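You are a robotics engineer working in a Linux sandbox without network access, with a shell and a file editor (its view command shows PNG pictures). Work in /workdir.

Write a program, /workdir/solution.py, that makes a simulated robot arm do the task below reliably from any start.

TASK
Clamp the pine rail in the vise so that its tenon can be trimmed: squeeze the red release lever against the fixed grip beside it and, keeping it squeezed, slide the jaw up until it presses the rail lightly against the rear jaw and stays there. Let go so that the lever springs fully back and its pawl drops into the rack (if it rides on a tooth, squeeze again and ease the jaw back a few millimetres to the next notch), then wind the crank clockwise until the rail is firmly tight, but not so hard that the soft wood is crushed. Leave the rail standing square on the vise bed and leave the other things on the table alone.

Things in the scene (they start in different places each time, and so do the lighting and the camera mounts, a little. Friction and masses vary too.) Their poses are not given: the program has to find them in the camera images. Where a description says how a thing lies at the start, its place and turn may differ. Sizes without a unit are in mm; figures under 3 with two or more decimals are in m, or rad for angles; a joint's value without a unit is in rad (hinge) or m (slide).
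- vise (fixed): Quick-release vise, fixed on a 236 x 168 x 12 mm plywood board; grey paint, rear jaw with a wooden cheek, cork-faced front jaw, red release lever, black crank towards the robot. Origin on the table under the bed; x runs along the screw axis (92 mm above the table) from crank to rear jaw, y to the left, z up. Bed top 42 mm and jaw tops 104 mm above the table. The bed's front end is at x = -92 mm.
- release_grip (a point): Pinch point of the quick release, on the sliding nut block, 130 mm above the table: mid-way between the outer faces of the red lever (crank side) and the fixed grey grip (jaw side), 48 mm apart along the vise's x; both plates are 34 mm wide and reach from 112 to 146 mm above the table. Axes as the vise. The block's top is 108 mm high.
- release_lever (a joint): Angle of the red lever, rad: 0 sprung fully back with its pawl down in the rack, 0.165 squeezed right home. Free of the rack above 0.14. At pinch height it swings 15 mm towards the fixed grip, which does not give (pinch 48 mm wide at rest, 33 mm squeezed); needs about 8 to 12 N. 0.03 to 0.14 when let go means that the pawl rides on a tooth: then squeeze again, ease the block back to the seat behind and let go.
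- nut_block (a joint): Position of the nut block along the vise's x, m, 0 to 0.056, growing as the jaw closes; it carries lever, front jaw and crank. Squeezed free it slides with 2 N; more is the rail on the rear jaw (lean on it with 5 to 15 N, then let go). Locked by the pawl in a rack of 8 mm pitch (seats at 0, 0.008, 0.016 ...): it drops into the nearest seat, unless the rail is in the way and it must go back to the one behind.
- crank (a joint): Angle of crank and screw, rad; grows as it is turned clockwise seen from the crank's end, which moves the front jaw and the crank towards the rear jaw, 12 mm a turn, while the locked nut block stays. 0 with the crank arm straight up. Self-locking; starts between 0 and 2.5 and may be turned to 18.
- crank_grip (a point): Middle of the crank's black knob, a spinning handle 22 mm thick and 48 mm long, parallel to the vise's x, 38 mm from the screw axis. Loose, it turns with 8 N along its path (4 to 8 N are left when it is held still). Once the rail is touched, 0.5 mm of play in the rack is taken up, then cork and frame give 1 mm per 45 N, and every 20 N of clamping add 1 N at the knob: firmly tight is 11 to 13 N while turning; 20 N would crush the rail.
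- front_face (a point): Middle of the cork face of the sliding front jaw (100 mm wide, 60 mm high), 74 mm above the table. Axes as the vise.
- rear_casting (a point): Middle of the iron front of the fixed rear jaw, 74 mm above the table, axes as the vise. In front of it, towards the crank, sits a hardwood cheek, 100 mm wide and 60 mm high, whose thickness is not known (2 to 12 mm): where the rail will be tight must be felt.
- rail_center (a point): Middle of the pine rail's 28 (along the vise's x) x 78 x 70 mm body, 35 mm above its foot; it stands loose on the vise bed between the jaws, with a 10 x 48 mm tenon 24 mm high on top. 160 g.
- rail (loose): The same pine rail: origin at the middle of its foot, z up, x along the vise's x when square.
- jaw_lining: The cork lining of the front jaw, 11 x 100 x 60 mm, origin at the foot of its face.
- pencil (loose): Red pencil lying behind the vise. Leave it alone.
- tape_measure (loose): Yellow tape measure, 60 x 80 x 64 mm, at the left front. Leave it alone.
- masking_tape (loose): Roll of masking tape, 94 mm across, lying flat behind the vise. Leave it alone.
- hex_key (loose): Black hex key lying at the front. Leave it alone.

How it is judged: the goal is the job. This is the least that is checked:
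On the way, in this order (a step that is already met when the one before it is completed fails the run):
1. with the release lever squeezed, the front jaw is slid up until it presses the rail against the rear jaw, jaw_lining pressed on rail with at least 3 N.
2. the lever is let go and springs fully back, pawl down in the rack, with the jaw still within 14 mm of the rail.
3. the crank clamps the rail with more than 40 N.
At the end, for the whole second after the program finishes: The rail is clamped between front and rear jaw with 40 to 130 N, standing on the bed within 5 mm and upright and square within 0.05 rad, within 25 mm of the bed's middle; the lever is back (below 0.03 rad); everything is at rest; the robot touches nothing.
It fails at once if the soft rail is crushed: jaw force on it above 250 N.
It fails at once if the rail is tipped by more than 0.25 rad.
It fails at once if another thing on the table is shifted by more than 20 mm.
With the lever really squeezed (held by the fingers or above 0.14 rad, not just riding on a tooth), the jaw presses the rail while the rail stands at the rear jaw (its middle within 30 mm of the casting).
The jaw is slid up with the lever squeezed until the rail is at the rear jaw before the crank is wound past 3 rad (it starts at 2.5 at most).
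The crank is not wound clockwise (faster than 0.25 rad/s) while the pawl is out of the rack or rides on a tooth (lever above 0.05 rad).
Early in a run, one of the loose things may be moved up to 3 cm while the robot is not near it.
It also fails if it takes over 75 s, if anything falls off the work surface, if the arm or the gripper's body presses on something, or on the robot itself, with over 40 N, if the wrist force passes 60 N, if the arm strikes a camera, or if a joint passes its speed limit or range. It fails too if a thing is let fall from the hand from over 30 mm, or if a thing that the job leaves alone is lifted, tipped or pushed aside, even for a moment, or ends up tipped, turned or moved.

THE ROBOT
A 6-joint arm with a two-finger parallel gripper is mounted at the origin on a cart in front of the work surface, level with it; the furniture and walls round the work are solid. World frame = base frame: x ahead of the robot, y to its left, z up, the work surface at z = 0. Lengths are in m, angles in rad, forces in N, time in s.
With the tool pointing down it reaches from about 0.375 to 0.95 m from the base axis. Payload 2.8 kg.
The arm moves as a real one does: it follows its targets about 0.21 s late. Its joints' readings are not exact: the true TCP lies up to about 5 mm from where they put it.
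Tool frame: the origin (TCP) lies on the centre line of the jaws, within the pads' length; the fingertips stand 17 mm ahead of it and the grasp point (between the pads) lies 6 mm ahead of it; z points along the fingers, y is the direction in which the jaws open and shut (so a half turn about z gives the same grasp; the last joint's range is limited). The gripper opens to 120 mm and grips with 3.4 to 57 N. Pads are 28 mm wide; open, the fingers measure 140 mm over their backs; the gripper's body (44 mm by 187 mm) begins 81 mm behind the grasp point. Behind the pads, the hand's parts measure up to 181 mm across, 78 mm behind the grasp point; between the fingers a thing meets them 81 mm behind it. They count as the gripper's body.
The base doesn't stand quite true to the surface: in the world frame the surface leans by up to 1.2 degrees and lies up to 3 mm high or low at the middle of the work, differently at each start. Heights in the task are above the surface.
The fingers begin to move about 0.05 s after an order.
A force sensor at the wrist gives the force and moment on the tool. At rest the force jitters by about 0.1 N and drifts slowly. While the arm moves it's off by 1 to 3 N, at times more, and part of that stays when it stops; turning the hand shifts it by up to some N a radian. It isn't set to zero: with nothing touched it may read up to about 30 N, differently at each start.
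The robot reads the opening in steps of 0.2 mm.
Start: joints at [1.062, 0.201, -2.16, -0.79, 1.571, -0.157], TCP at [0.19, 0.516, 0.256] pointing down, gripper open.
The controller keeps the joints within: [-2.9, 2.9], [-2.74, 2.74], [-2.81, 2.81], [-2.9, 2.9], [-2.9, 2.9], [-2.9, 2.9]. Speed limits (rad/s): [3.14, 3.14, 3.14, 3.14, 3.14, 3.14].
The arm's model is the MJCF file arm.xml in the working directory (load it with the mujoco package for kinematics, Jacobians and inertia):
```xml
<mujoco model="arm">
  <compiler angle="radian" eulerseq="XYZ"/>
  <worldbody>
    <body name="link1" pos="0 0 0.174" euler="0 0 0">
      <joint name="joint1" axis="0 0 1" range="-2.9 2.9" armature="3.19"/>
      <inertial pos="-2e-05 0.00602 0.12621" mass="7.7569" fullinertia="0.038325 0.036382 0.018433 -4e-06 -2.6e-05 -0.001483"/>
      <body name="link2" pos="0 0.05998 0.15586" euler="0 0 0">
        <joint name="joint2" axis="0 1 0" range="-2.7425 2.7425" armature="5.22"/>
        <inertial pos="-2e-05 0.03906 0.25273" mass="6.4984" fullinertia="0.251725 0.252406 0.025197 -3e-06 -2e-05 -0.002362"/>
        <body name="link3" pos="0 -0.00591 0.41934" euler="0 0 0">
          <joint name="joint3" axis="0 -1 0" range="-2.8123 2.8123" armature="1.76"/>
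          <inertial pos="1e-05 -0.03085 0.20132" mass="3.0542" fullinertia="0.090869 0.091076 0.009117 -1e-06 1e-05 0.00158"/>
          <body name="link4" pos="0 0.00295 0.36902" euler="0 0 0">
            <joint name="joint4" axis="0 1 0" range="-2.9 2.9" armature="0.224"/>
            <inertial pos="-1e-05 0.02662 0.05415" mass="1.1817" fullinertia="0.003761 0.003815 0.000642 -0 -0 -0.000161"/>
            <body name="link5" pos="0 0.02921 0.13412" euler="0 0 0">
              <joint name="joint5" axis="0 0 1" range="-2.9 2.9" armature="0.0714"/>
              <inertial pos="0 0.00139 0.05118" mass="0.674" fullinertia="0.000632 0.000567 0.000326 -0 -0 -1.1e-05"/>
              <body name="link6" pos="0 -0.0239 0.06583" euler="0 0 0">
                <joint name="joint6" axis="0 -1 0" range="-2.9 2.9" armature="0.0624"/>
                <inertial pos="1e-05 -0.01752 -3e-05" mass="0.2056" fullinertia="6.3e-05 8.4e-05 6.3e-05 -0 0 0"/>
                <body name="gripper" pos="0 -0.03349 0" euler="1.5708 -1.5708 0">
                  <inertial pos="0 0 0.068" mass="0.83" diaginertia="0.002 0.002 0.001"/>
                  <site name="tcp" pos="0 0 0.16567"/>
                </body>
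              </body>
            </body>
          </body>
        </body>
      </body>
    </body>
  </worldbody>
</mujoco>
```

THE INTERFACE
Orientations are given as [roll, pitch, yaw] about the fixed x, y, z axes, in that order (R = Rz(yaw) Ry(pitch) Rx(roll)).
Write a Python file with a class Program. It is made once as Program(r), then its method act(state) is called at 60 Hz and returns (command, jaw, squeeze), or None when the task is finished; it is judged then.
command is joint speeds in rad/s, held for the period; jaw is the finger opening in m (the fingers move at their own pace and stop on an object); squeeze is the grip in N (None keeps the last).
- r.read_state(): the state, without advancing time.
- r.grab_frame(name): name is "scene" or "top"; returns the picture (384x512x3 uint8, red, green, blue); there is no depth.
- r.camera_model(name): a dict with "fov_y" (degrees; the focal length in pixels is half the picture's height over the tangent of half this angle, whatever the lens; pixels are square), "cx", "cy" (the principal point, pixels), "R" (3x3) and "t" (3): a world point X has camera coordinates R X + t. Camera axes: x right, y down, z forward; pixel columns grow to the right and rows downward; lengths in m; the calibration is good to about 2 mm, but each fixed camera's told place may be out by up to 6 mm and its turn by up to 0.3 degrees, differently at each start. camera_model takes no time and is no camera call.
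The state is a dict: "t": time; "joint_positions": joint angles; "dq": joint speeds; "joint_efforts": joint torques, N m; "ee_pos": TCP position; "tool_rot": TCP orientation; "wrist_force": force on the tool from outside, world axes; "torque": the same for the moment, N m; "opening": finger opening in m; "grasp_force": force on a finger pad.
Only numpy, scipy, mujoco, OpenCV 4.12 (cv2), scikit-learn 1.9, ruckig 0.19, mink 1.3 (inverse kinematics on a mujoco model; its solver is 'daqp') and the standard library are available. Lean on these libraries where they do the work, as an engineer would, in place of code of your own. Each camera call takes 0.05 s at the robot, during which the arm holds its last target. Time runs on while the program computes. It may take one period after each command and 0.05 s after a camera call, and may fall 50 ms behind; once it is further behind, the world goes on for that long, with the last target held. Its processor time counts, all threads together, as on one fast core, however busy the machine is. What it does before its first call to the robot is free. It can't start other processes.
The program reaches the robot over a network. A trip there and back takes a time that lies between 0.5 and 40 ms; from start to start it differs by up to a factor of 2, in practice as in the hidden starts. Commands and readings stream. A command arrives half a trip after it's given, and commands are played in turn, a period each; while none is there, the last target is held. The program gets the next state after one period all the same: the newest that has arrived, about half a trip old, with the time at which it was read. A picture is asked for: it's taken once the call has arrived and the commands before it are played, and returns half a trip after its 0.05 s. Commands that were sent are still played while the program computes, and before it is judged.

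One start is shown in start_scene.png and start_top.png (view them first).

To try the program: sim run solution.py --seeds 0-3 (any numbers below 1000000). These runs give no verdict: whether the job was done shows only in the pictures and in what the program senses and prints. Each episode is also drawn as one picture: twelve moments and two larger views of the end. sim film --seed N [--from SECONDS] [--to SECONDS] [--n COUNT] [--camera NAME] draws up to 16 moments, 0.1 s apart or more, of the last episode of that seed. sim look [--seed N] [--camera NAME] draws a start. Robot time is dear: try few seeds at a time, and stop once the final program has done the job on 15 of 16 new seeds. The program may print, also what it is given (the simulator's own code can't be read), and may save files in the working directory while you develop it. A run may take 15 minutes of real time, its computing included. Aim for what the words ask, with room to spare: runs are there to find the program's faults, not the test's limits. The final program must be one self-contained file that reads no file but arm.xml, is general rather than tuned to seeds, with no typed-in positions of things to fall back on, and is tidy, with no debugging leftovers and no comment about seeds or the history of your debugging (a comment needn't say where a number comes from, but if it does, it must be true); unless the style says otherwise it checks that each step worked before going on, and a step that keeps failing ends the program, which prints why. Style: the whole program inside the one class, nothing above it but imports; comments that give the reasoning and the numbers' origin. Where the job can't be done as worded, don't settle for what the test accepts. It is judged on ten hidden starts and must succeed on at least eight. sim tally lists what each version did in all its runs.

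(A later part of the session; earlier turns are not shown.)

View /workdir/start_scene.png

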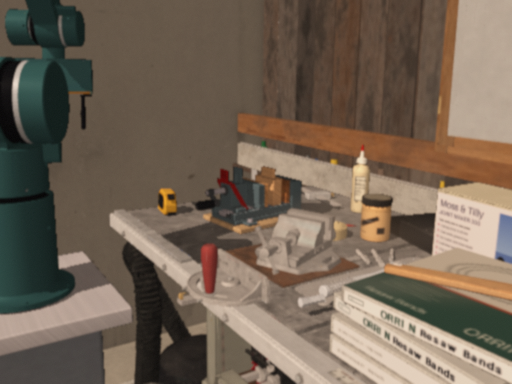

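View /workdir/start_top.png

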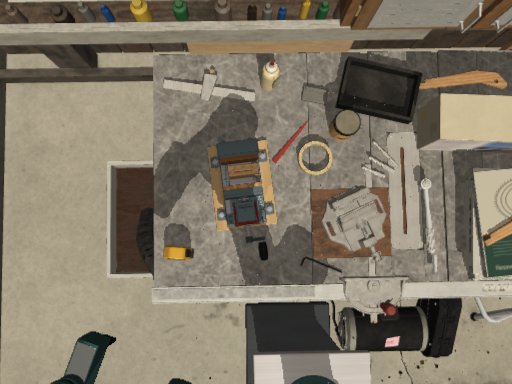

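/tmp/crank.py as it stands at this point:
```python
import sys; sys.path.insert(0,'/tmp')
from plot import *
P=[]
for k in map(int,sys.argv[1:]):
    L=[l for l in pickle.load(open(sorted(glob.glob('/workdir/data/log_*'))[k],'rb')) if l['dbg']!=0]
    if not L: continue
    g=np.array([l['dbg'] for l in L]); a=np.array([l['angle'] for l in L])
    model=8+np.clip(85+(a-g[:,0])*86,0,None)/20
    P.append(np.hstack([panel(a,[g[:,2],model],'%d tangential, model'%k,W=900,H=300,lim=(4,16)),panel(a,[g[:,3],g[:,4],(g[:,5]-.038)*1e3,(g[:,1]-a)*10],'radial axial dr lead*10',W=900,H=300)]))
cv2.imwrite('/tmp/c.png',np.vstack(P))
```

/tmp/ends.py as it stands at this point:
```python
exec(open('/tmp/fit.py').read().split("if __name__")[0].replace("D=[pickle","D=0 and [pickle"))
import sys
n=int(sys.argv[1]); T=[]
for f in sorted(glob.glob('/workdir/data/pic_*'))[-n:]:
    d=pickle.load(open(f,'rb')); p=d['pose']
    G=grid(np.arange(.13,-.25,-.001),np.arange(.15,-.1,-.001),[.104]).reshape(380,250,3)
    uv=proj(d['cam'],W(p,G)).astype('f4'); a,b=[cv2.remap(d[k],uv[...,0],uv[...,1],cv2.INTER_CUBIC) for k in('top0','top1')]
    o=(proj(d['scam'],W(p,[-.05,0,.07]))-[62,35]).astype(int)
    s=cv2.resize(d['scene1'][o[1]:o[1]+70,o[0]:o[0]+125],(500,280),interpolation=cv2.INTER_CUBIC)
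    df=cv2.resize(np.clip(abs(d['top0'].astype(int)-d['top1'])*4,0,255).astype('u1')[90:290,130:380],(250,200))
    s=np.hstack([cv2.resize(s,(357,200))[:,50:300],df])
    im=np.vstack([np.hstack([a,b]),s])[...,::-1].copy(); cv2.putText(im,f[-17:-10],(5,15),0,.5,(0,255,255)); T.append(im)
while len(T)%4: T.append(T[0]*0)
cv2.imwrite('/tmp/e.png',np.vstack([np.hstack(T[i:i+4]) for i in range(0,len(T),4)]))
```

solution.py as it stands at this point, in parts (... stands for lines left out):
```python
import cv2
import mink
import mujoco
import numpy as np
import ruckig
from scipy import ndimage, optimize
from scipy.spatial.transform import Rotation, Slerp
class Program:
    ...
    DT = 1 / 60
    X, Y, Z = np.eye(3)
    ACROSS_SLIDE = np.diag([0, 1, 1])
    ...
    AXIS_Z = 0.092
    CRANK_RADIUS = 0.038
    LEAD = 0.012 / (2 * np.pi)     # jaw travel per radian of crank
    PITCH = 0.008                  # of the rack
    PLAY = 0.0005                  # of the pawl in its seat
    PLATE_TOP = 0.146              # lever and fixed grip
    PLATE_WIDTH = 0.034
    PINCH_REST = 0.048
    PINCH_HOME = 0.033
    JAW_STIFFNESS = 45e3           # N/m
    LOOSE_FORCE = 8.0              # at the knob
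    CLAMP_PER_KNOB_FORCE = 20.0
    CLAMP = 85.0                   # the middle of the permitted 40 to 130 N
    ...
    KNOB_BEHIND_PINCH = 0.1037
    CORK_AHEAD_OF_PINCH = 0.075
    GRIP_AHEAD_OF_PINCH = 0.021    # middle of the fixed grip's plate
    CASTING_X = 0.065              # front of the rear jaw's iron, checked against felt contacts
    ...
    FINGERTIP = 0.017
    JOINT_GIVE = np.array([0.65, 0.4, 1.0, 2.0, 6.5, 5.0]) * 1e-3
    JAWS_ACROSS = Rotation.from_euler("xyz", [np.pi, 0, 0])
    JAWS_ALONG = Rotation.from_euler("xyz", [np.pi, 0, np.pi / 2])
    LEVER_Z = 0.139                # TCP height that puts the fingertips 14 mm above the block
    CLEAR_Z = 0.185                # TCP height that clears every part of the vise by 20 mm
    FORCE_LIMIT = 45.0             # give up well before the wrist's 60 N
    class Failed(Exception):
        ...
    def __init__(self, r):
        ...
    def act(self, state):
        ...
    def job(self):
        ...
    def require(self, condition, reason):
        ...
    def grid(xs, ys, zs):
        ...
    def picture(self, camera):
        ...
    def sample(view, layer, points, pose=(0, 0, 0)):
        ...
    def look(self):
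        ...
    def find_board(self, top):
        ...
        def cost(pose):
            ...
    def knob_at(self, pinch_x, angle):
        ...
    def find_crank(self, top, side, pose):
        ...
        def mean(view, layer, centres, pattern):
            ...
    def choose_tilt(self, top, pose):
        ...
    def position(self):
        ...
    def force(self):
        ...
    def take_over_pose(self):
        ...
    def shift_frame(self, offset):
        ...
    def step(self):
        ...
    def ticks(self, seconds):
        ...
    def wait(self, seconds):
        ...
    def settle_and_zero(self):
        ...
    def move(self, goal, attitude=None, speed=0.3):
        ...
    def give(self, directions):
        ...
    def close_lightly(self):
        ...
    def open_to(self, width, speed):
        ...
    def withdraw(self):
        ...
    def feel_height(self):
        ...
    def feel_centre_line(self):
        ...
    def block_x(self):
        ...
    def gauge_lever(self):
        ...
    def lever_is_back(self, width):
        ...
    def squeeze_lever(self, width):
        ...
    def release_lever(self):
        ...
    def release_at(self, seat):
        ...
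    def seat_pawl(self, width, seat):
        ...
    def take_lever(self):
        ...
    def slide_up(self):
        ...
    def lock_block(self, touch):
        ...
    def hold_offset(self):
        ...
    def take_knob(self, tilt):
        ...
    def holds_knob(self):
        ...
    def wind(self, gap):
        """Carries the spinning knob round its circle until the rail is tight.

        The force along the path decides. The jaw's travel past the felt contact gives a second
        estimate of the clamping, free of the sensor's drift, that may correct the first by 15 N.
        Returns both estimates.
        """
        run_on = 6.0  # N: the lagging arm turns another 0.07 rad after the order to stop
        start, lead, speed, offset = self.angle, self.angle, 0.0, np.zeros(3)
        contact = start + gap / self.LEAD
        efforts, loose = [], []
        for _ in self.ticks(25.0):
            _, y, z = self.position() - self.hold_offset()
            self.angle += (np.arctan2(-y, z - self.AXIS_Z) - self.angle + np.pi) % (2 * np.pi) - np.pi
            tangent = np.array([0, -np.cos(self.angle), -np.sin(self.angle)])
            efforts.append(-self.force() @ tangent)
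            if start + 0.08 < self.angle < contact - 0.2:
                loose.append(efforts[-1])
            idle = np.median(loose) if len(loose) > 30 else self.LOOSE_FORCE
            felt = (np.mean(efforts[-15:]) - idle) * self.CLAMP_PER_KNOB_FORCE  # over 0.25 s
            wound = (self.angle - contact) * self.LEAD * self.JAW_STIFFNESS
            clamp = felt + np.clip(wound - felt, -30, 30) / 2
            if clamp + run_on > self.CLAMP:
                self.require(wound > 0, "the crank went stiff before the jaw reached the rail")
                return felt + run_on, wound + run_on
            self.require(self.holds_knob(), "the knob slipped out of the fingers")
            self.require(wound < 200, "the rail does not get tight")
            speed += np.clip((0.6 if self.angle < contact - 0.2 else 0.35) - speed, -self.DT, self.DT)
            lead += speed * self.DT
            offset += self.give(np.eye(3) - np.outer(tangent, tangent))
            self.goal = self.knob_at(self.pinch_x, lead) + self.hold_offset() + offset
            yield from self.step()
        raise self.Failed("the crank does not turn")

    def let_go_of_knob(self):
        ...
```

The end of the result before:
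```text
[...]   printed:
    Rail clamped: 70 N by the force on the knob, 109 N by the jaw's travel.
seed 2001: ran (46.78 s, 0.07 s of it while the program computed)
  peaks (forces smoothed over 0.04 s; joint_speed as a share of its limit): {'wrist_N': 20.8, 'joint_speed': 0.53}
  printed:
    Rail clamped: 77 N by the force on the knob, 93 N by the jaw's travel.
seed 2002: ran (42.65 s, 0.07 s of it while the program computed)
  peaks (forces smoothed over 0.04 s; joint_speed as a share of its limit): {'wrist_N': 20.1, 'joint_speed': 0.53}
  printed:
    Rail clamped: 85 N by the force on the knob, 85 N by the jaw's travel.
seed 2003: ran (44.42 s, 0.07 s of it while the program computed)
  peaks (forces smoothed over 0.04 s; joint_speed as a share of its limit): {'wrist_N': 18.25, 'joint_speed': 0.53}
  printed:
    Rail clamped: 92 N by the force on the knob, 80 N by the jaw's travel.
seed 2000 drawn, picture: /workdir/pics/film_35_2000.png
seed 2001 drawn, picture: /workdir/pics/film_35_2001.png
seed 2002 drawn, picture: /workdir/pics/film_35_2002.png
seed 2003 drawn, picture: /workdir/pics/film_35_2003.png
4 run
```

```bash
cd /workdir; cat > mkdev.sh <<'E'
sed 's/^            if clamp + run_on > self.CLAMP:/            self.dbg = (contact+85\/86, lead, efforts[-1], self.force() @ np.cross(tangent, self.X), self.force()[0], np.hypot(y, z - self.AXIS_Z), felt, wound, idle)\n&/' solution.py | cat - logmix.py > dev.py
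E
sh mkdev.sh; sim run dev.py --seeds 2000; python /tmp/crank.py -1; python /tmp/ends.py 1;python /tmp/plot.py -1 13 30
```

View /tmp/c.png

View /tmp/p.png

View /tmp/e.png

```text
seed 2000: ran (43.86 s, 0.12 s of it while the program computed)
  peaks (forces smoothed over 0.04 s; joint_speed as a share of its limit): {'wrist_N': 21.5, 'joint_speed': 0.53}
  printed:
    pose [0.58  0.306 0.226] pinch -0.0855 angle -0.06 tilt 0.6
    shift [0.  0.  3.3]
    shift [-0. -1. -0.]
    gauge w 48.1 x -84.7 t 14.7
    shift [0.8 0.  0. ]
    touch -44.8 past earliest 5.1 phase 0.7 lean 9.5 peak 9.5 open 31.1
    gauge w 48.1 x -45.6 t 26.8
    knob err [-0.3 -1.8 -1.4] [ 1.  -6.2 -4.3]
    end angle 1.67 felt 65 wound 105 idle 8.0
    run-on 0.06 [-1.1 -2.  11.6]
    Rail clamped: 71 N by the force on the knob, 111 N by the jaw's travel.
    t=39.5 log 1099255
seed 2000 drawn, picture: /workdir/pics/film_36_2000.png
1 run
cpu [0.00118936 0.00119492 0.00125039 0.00129744] 0.00010634707352941294
```

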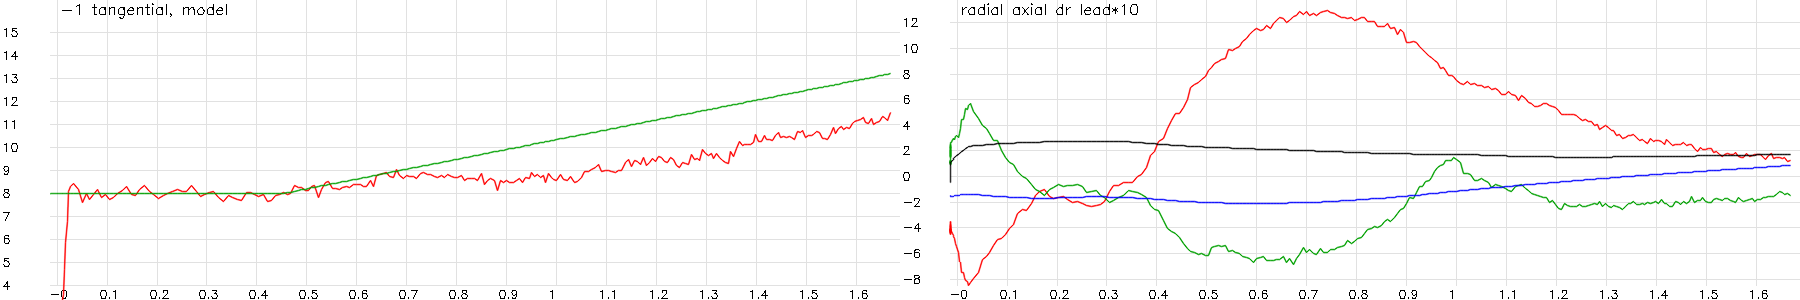

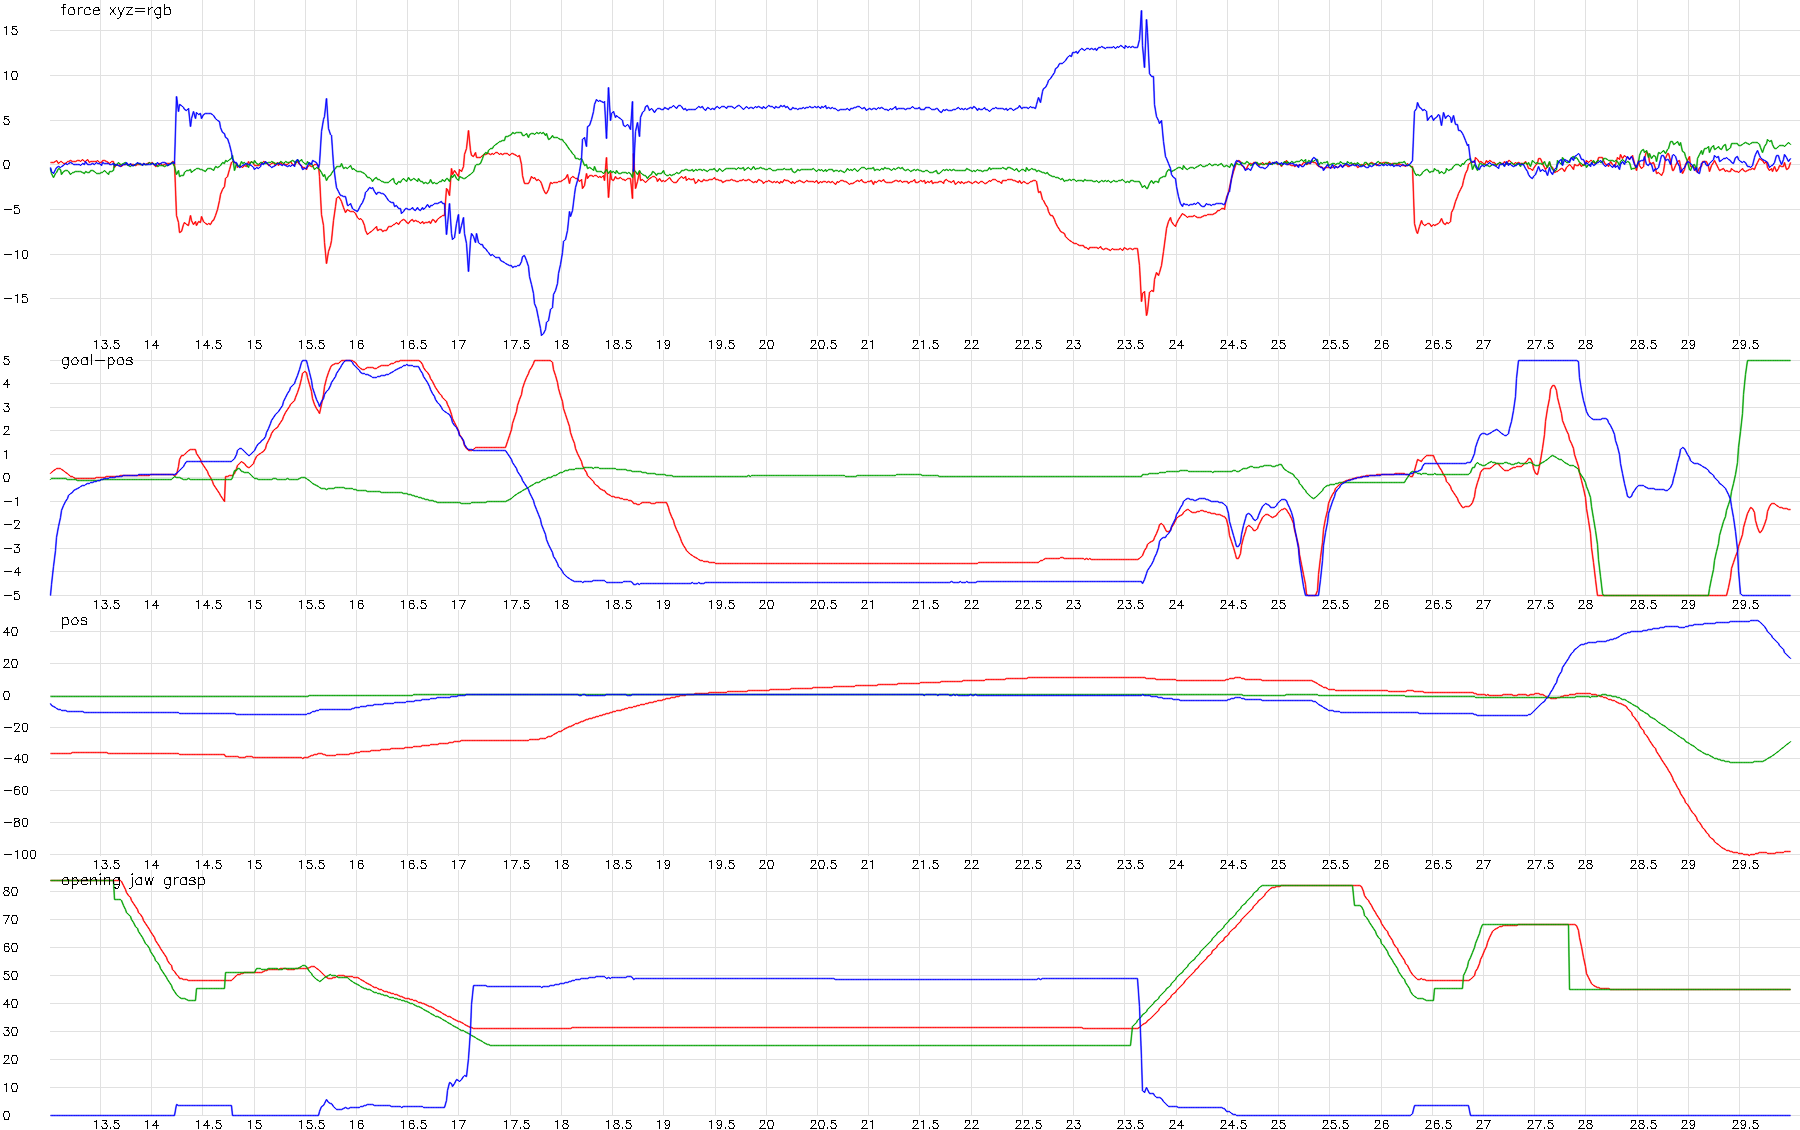

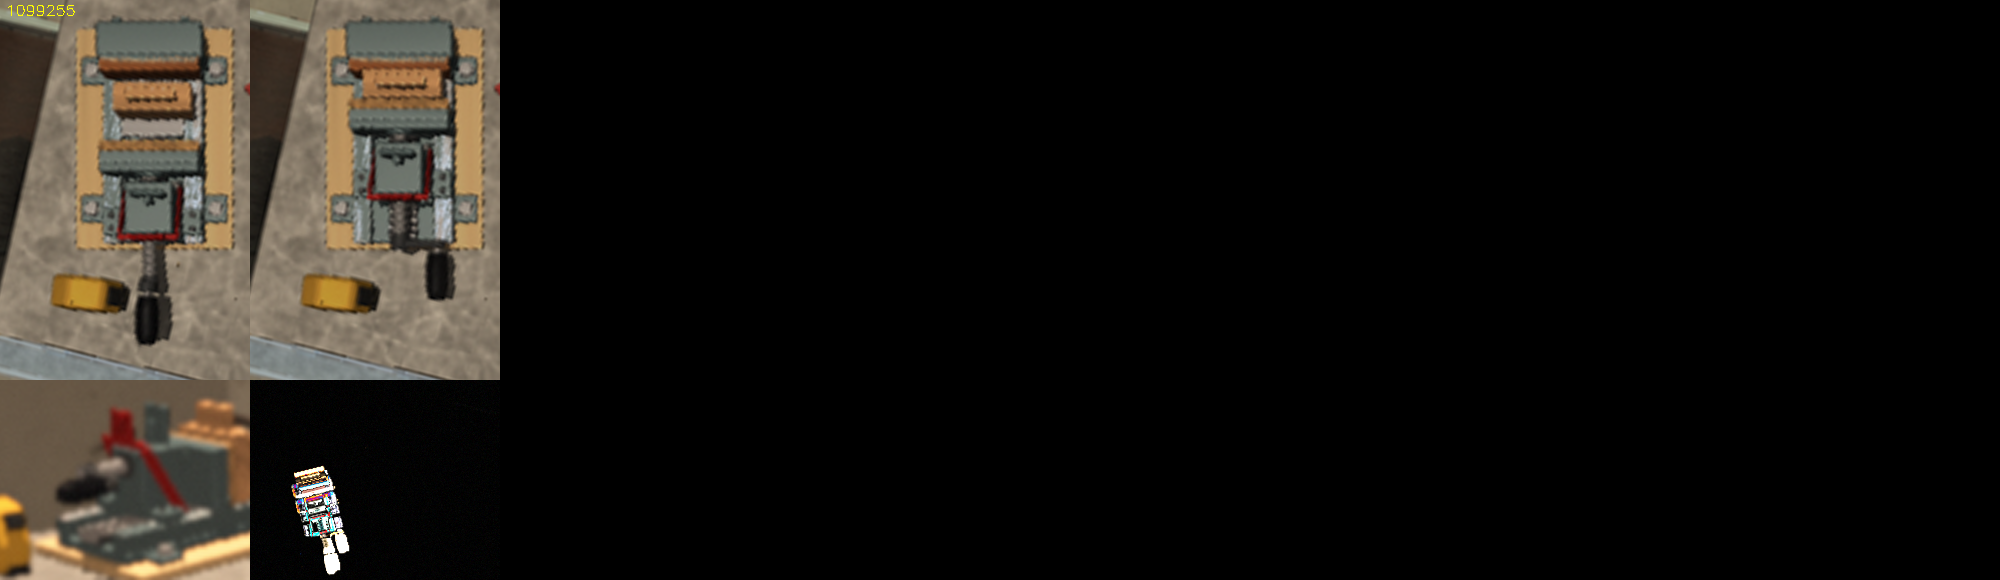

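```bash
cd /workdir; sim run solution.py --seeds 2004-2009 | grep -v drawn; sim run solution.py --seeds 2010-2015 | grep -v drawn; python - <<'E'
import cv2,glob,numpy as np
A=[];B=[]
for s in range(2000,2016):
    f=[f for f in glob.glob('pics/film_*_%d.png'%s) if 'film_36' not in f][0]; im=cv2.imread(f)
    a=cv2.resize(im[675+130:675+350,170:400],None,fx=2,fy=2,interpolation=cv2.INTER_CUBIC); b=cv2.resize(im[675+140:675+290,720:980],None,fx=1.85,fy=1.85,interpolation=cv2.INTER_CUBIC)
    for x in(a,b): cv2.putText(x,str(s),(5,20),0,.7,(0,255,255),2)
    A.append(a);B.append(b)
for n,T in(('a',A),('b',B)): cv2.imwrite('/tmp/%s.png'%n,np.vstack([np.hstack(T[i:i+4]) for i in range(0,16,4)]))
E
```

View /tmp/a.png

View /tmp/b.png

```text
seed 2004: ran (41.05 s, 0.07 s of it while the program computed)
  peaks (forces smoothed over 0.04 s; joint_speed as a share of its limit): {'wrist_N': 20.11, 'joint_speed': 0.53}
  printed:
    Rail clamped: 95 N by the force on the knob, 76 N by the jaw's travel.
seed 2005: ran (24.69 s, 0.07 s of it while the program computed)
  peaks (forces smoothed over 0.04 s; joint_speed as a share of its limit): {'wrist_N': 46.92, 'joint_speed': 0.53}
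  printed:
    Stopped: the jaw stuck short of the rear jaw.
seed 2006: ran (42.04 s, 0.07 s of it while the program computed)
  peaks (forces smoothed over 0.04 s; joint_speed as a share of its limit): {'wrist_N': 20.47, 'joint_speed': 0.53}
  printed:
    Rail clamped: 71 N by the force on the knob, 99 N by the jaw's travel.
seed 2007: ran (44.01 s, 0.07 s of it while the program computed)
  peaks (forces smoothed over 0.04 s; joint_speed as a share of its limit): {'wrist_N': 17.9, 'joint_speed': 0.53}
  printed:
    Rail clamped: 87 N by the force on the knob, 83 N by the jaw's travel.
seed 2008: ran (40.54 s, 0.07 s of it while the program computed)
  peaks (forces smoothed over 0.04 s; joint_speed as a share of its limit): {'wrist_N': 20.63, 'joint_speed': 0.53}
  printed:
    Rail clamped: 88 N by the force on the knob, 82 N by the jaw's travel.
seed 2009: ran (47.86 s, 0.06 s of it while the program computed)
  peaks (forces smoothed over 0.04 s; joint_speed as a share of its limit): {'wrist_N': 18.2, 'joint_speed': 0.53}
  printed:
    Rail clamped: 79 N by the force on the knob, 91 N by the jaw's travel.
6 run
seed 2010: ran (39.98 s, 0.07 s of it while the program computed)
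  peaks (forces smoothed over 0.04 s; joint_speed as a share of its limit): {'wrist_N': 22.72, 'joint_speed': 0.53}
  printed:
    Rail clamped: 83 N by the force on the knob, 87 N by the jaw's travel.
seed 2011: ran (40.47 s, 0.07 s of it while the program computed)
  peaks (forces smoothed over 0.04 s; joint_speed as a share of its limit): {'wrist_N': 21.21, 'joint_speed': 0.53}
  printed:
    Rail clamped: 91 N by the force on the knob, 80 N by the jaw's travel.
seed 2012: ran (45.49 s, 0.07 s of it while the program computed)
  peaks (forces smoothed over 0.04 s; joint_speed as a share of its limit): {'wrist_N': 25.51, 'joint_speed': 0.53}
  printed:
    Rail clamped: 93 N by the force on the knob, 78 N by the jaw's travel.
seed 2013: ran (47.18 s, 0.07 s of it while the program computed)
  peaks (forces smoothed over 0.04 s; joint_speed as a share of its limit): {'wrist_N': 16.73, 'joint_speed': 0.53}
  printed:
    Rail clamped: 82 N by the force on the knob, 88 N by the jaw's travel.
seed 2014: ran (41.03 s, 0.06 s of it while the program computed)
  peaks (forces smoothed over 0.04 s; joint_speed as a share of its limit): {'wrist_N': 22.26, 'joint_speed': 0.53}
  printed:
    Rail clamped: 76 N by the force on the knob, 94 N by the jaw's travel.
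seed 2015: ran (38.86 s, 0.06 s of it while the program computed)
  peaks (forces smoothed over 0.04 s; joint_speed as a share of its limit): {'wrist_N': 22.63, 'joint_speed': 0.53}
  printed:
    Rail clamped: 86 N by the force on the knob, 84 N by the jaw's travel.
6 run
```

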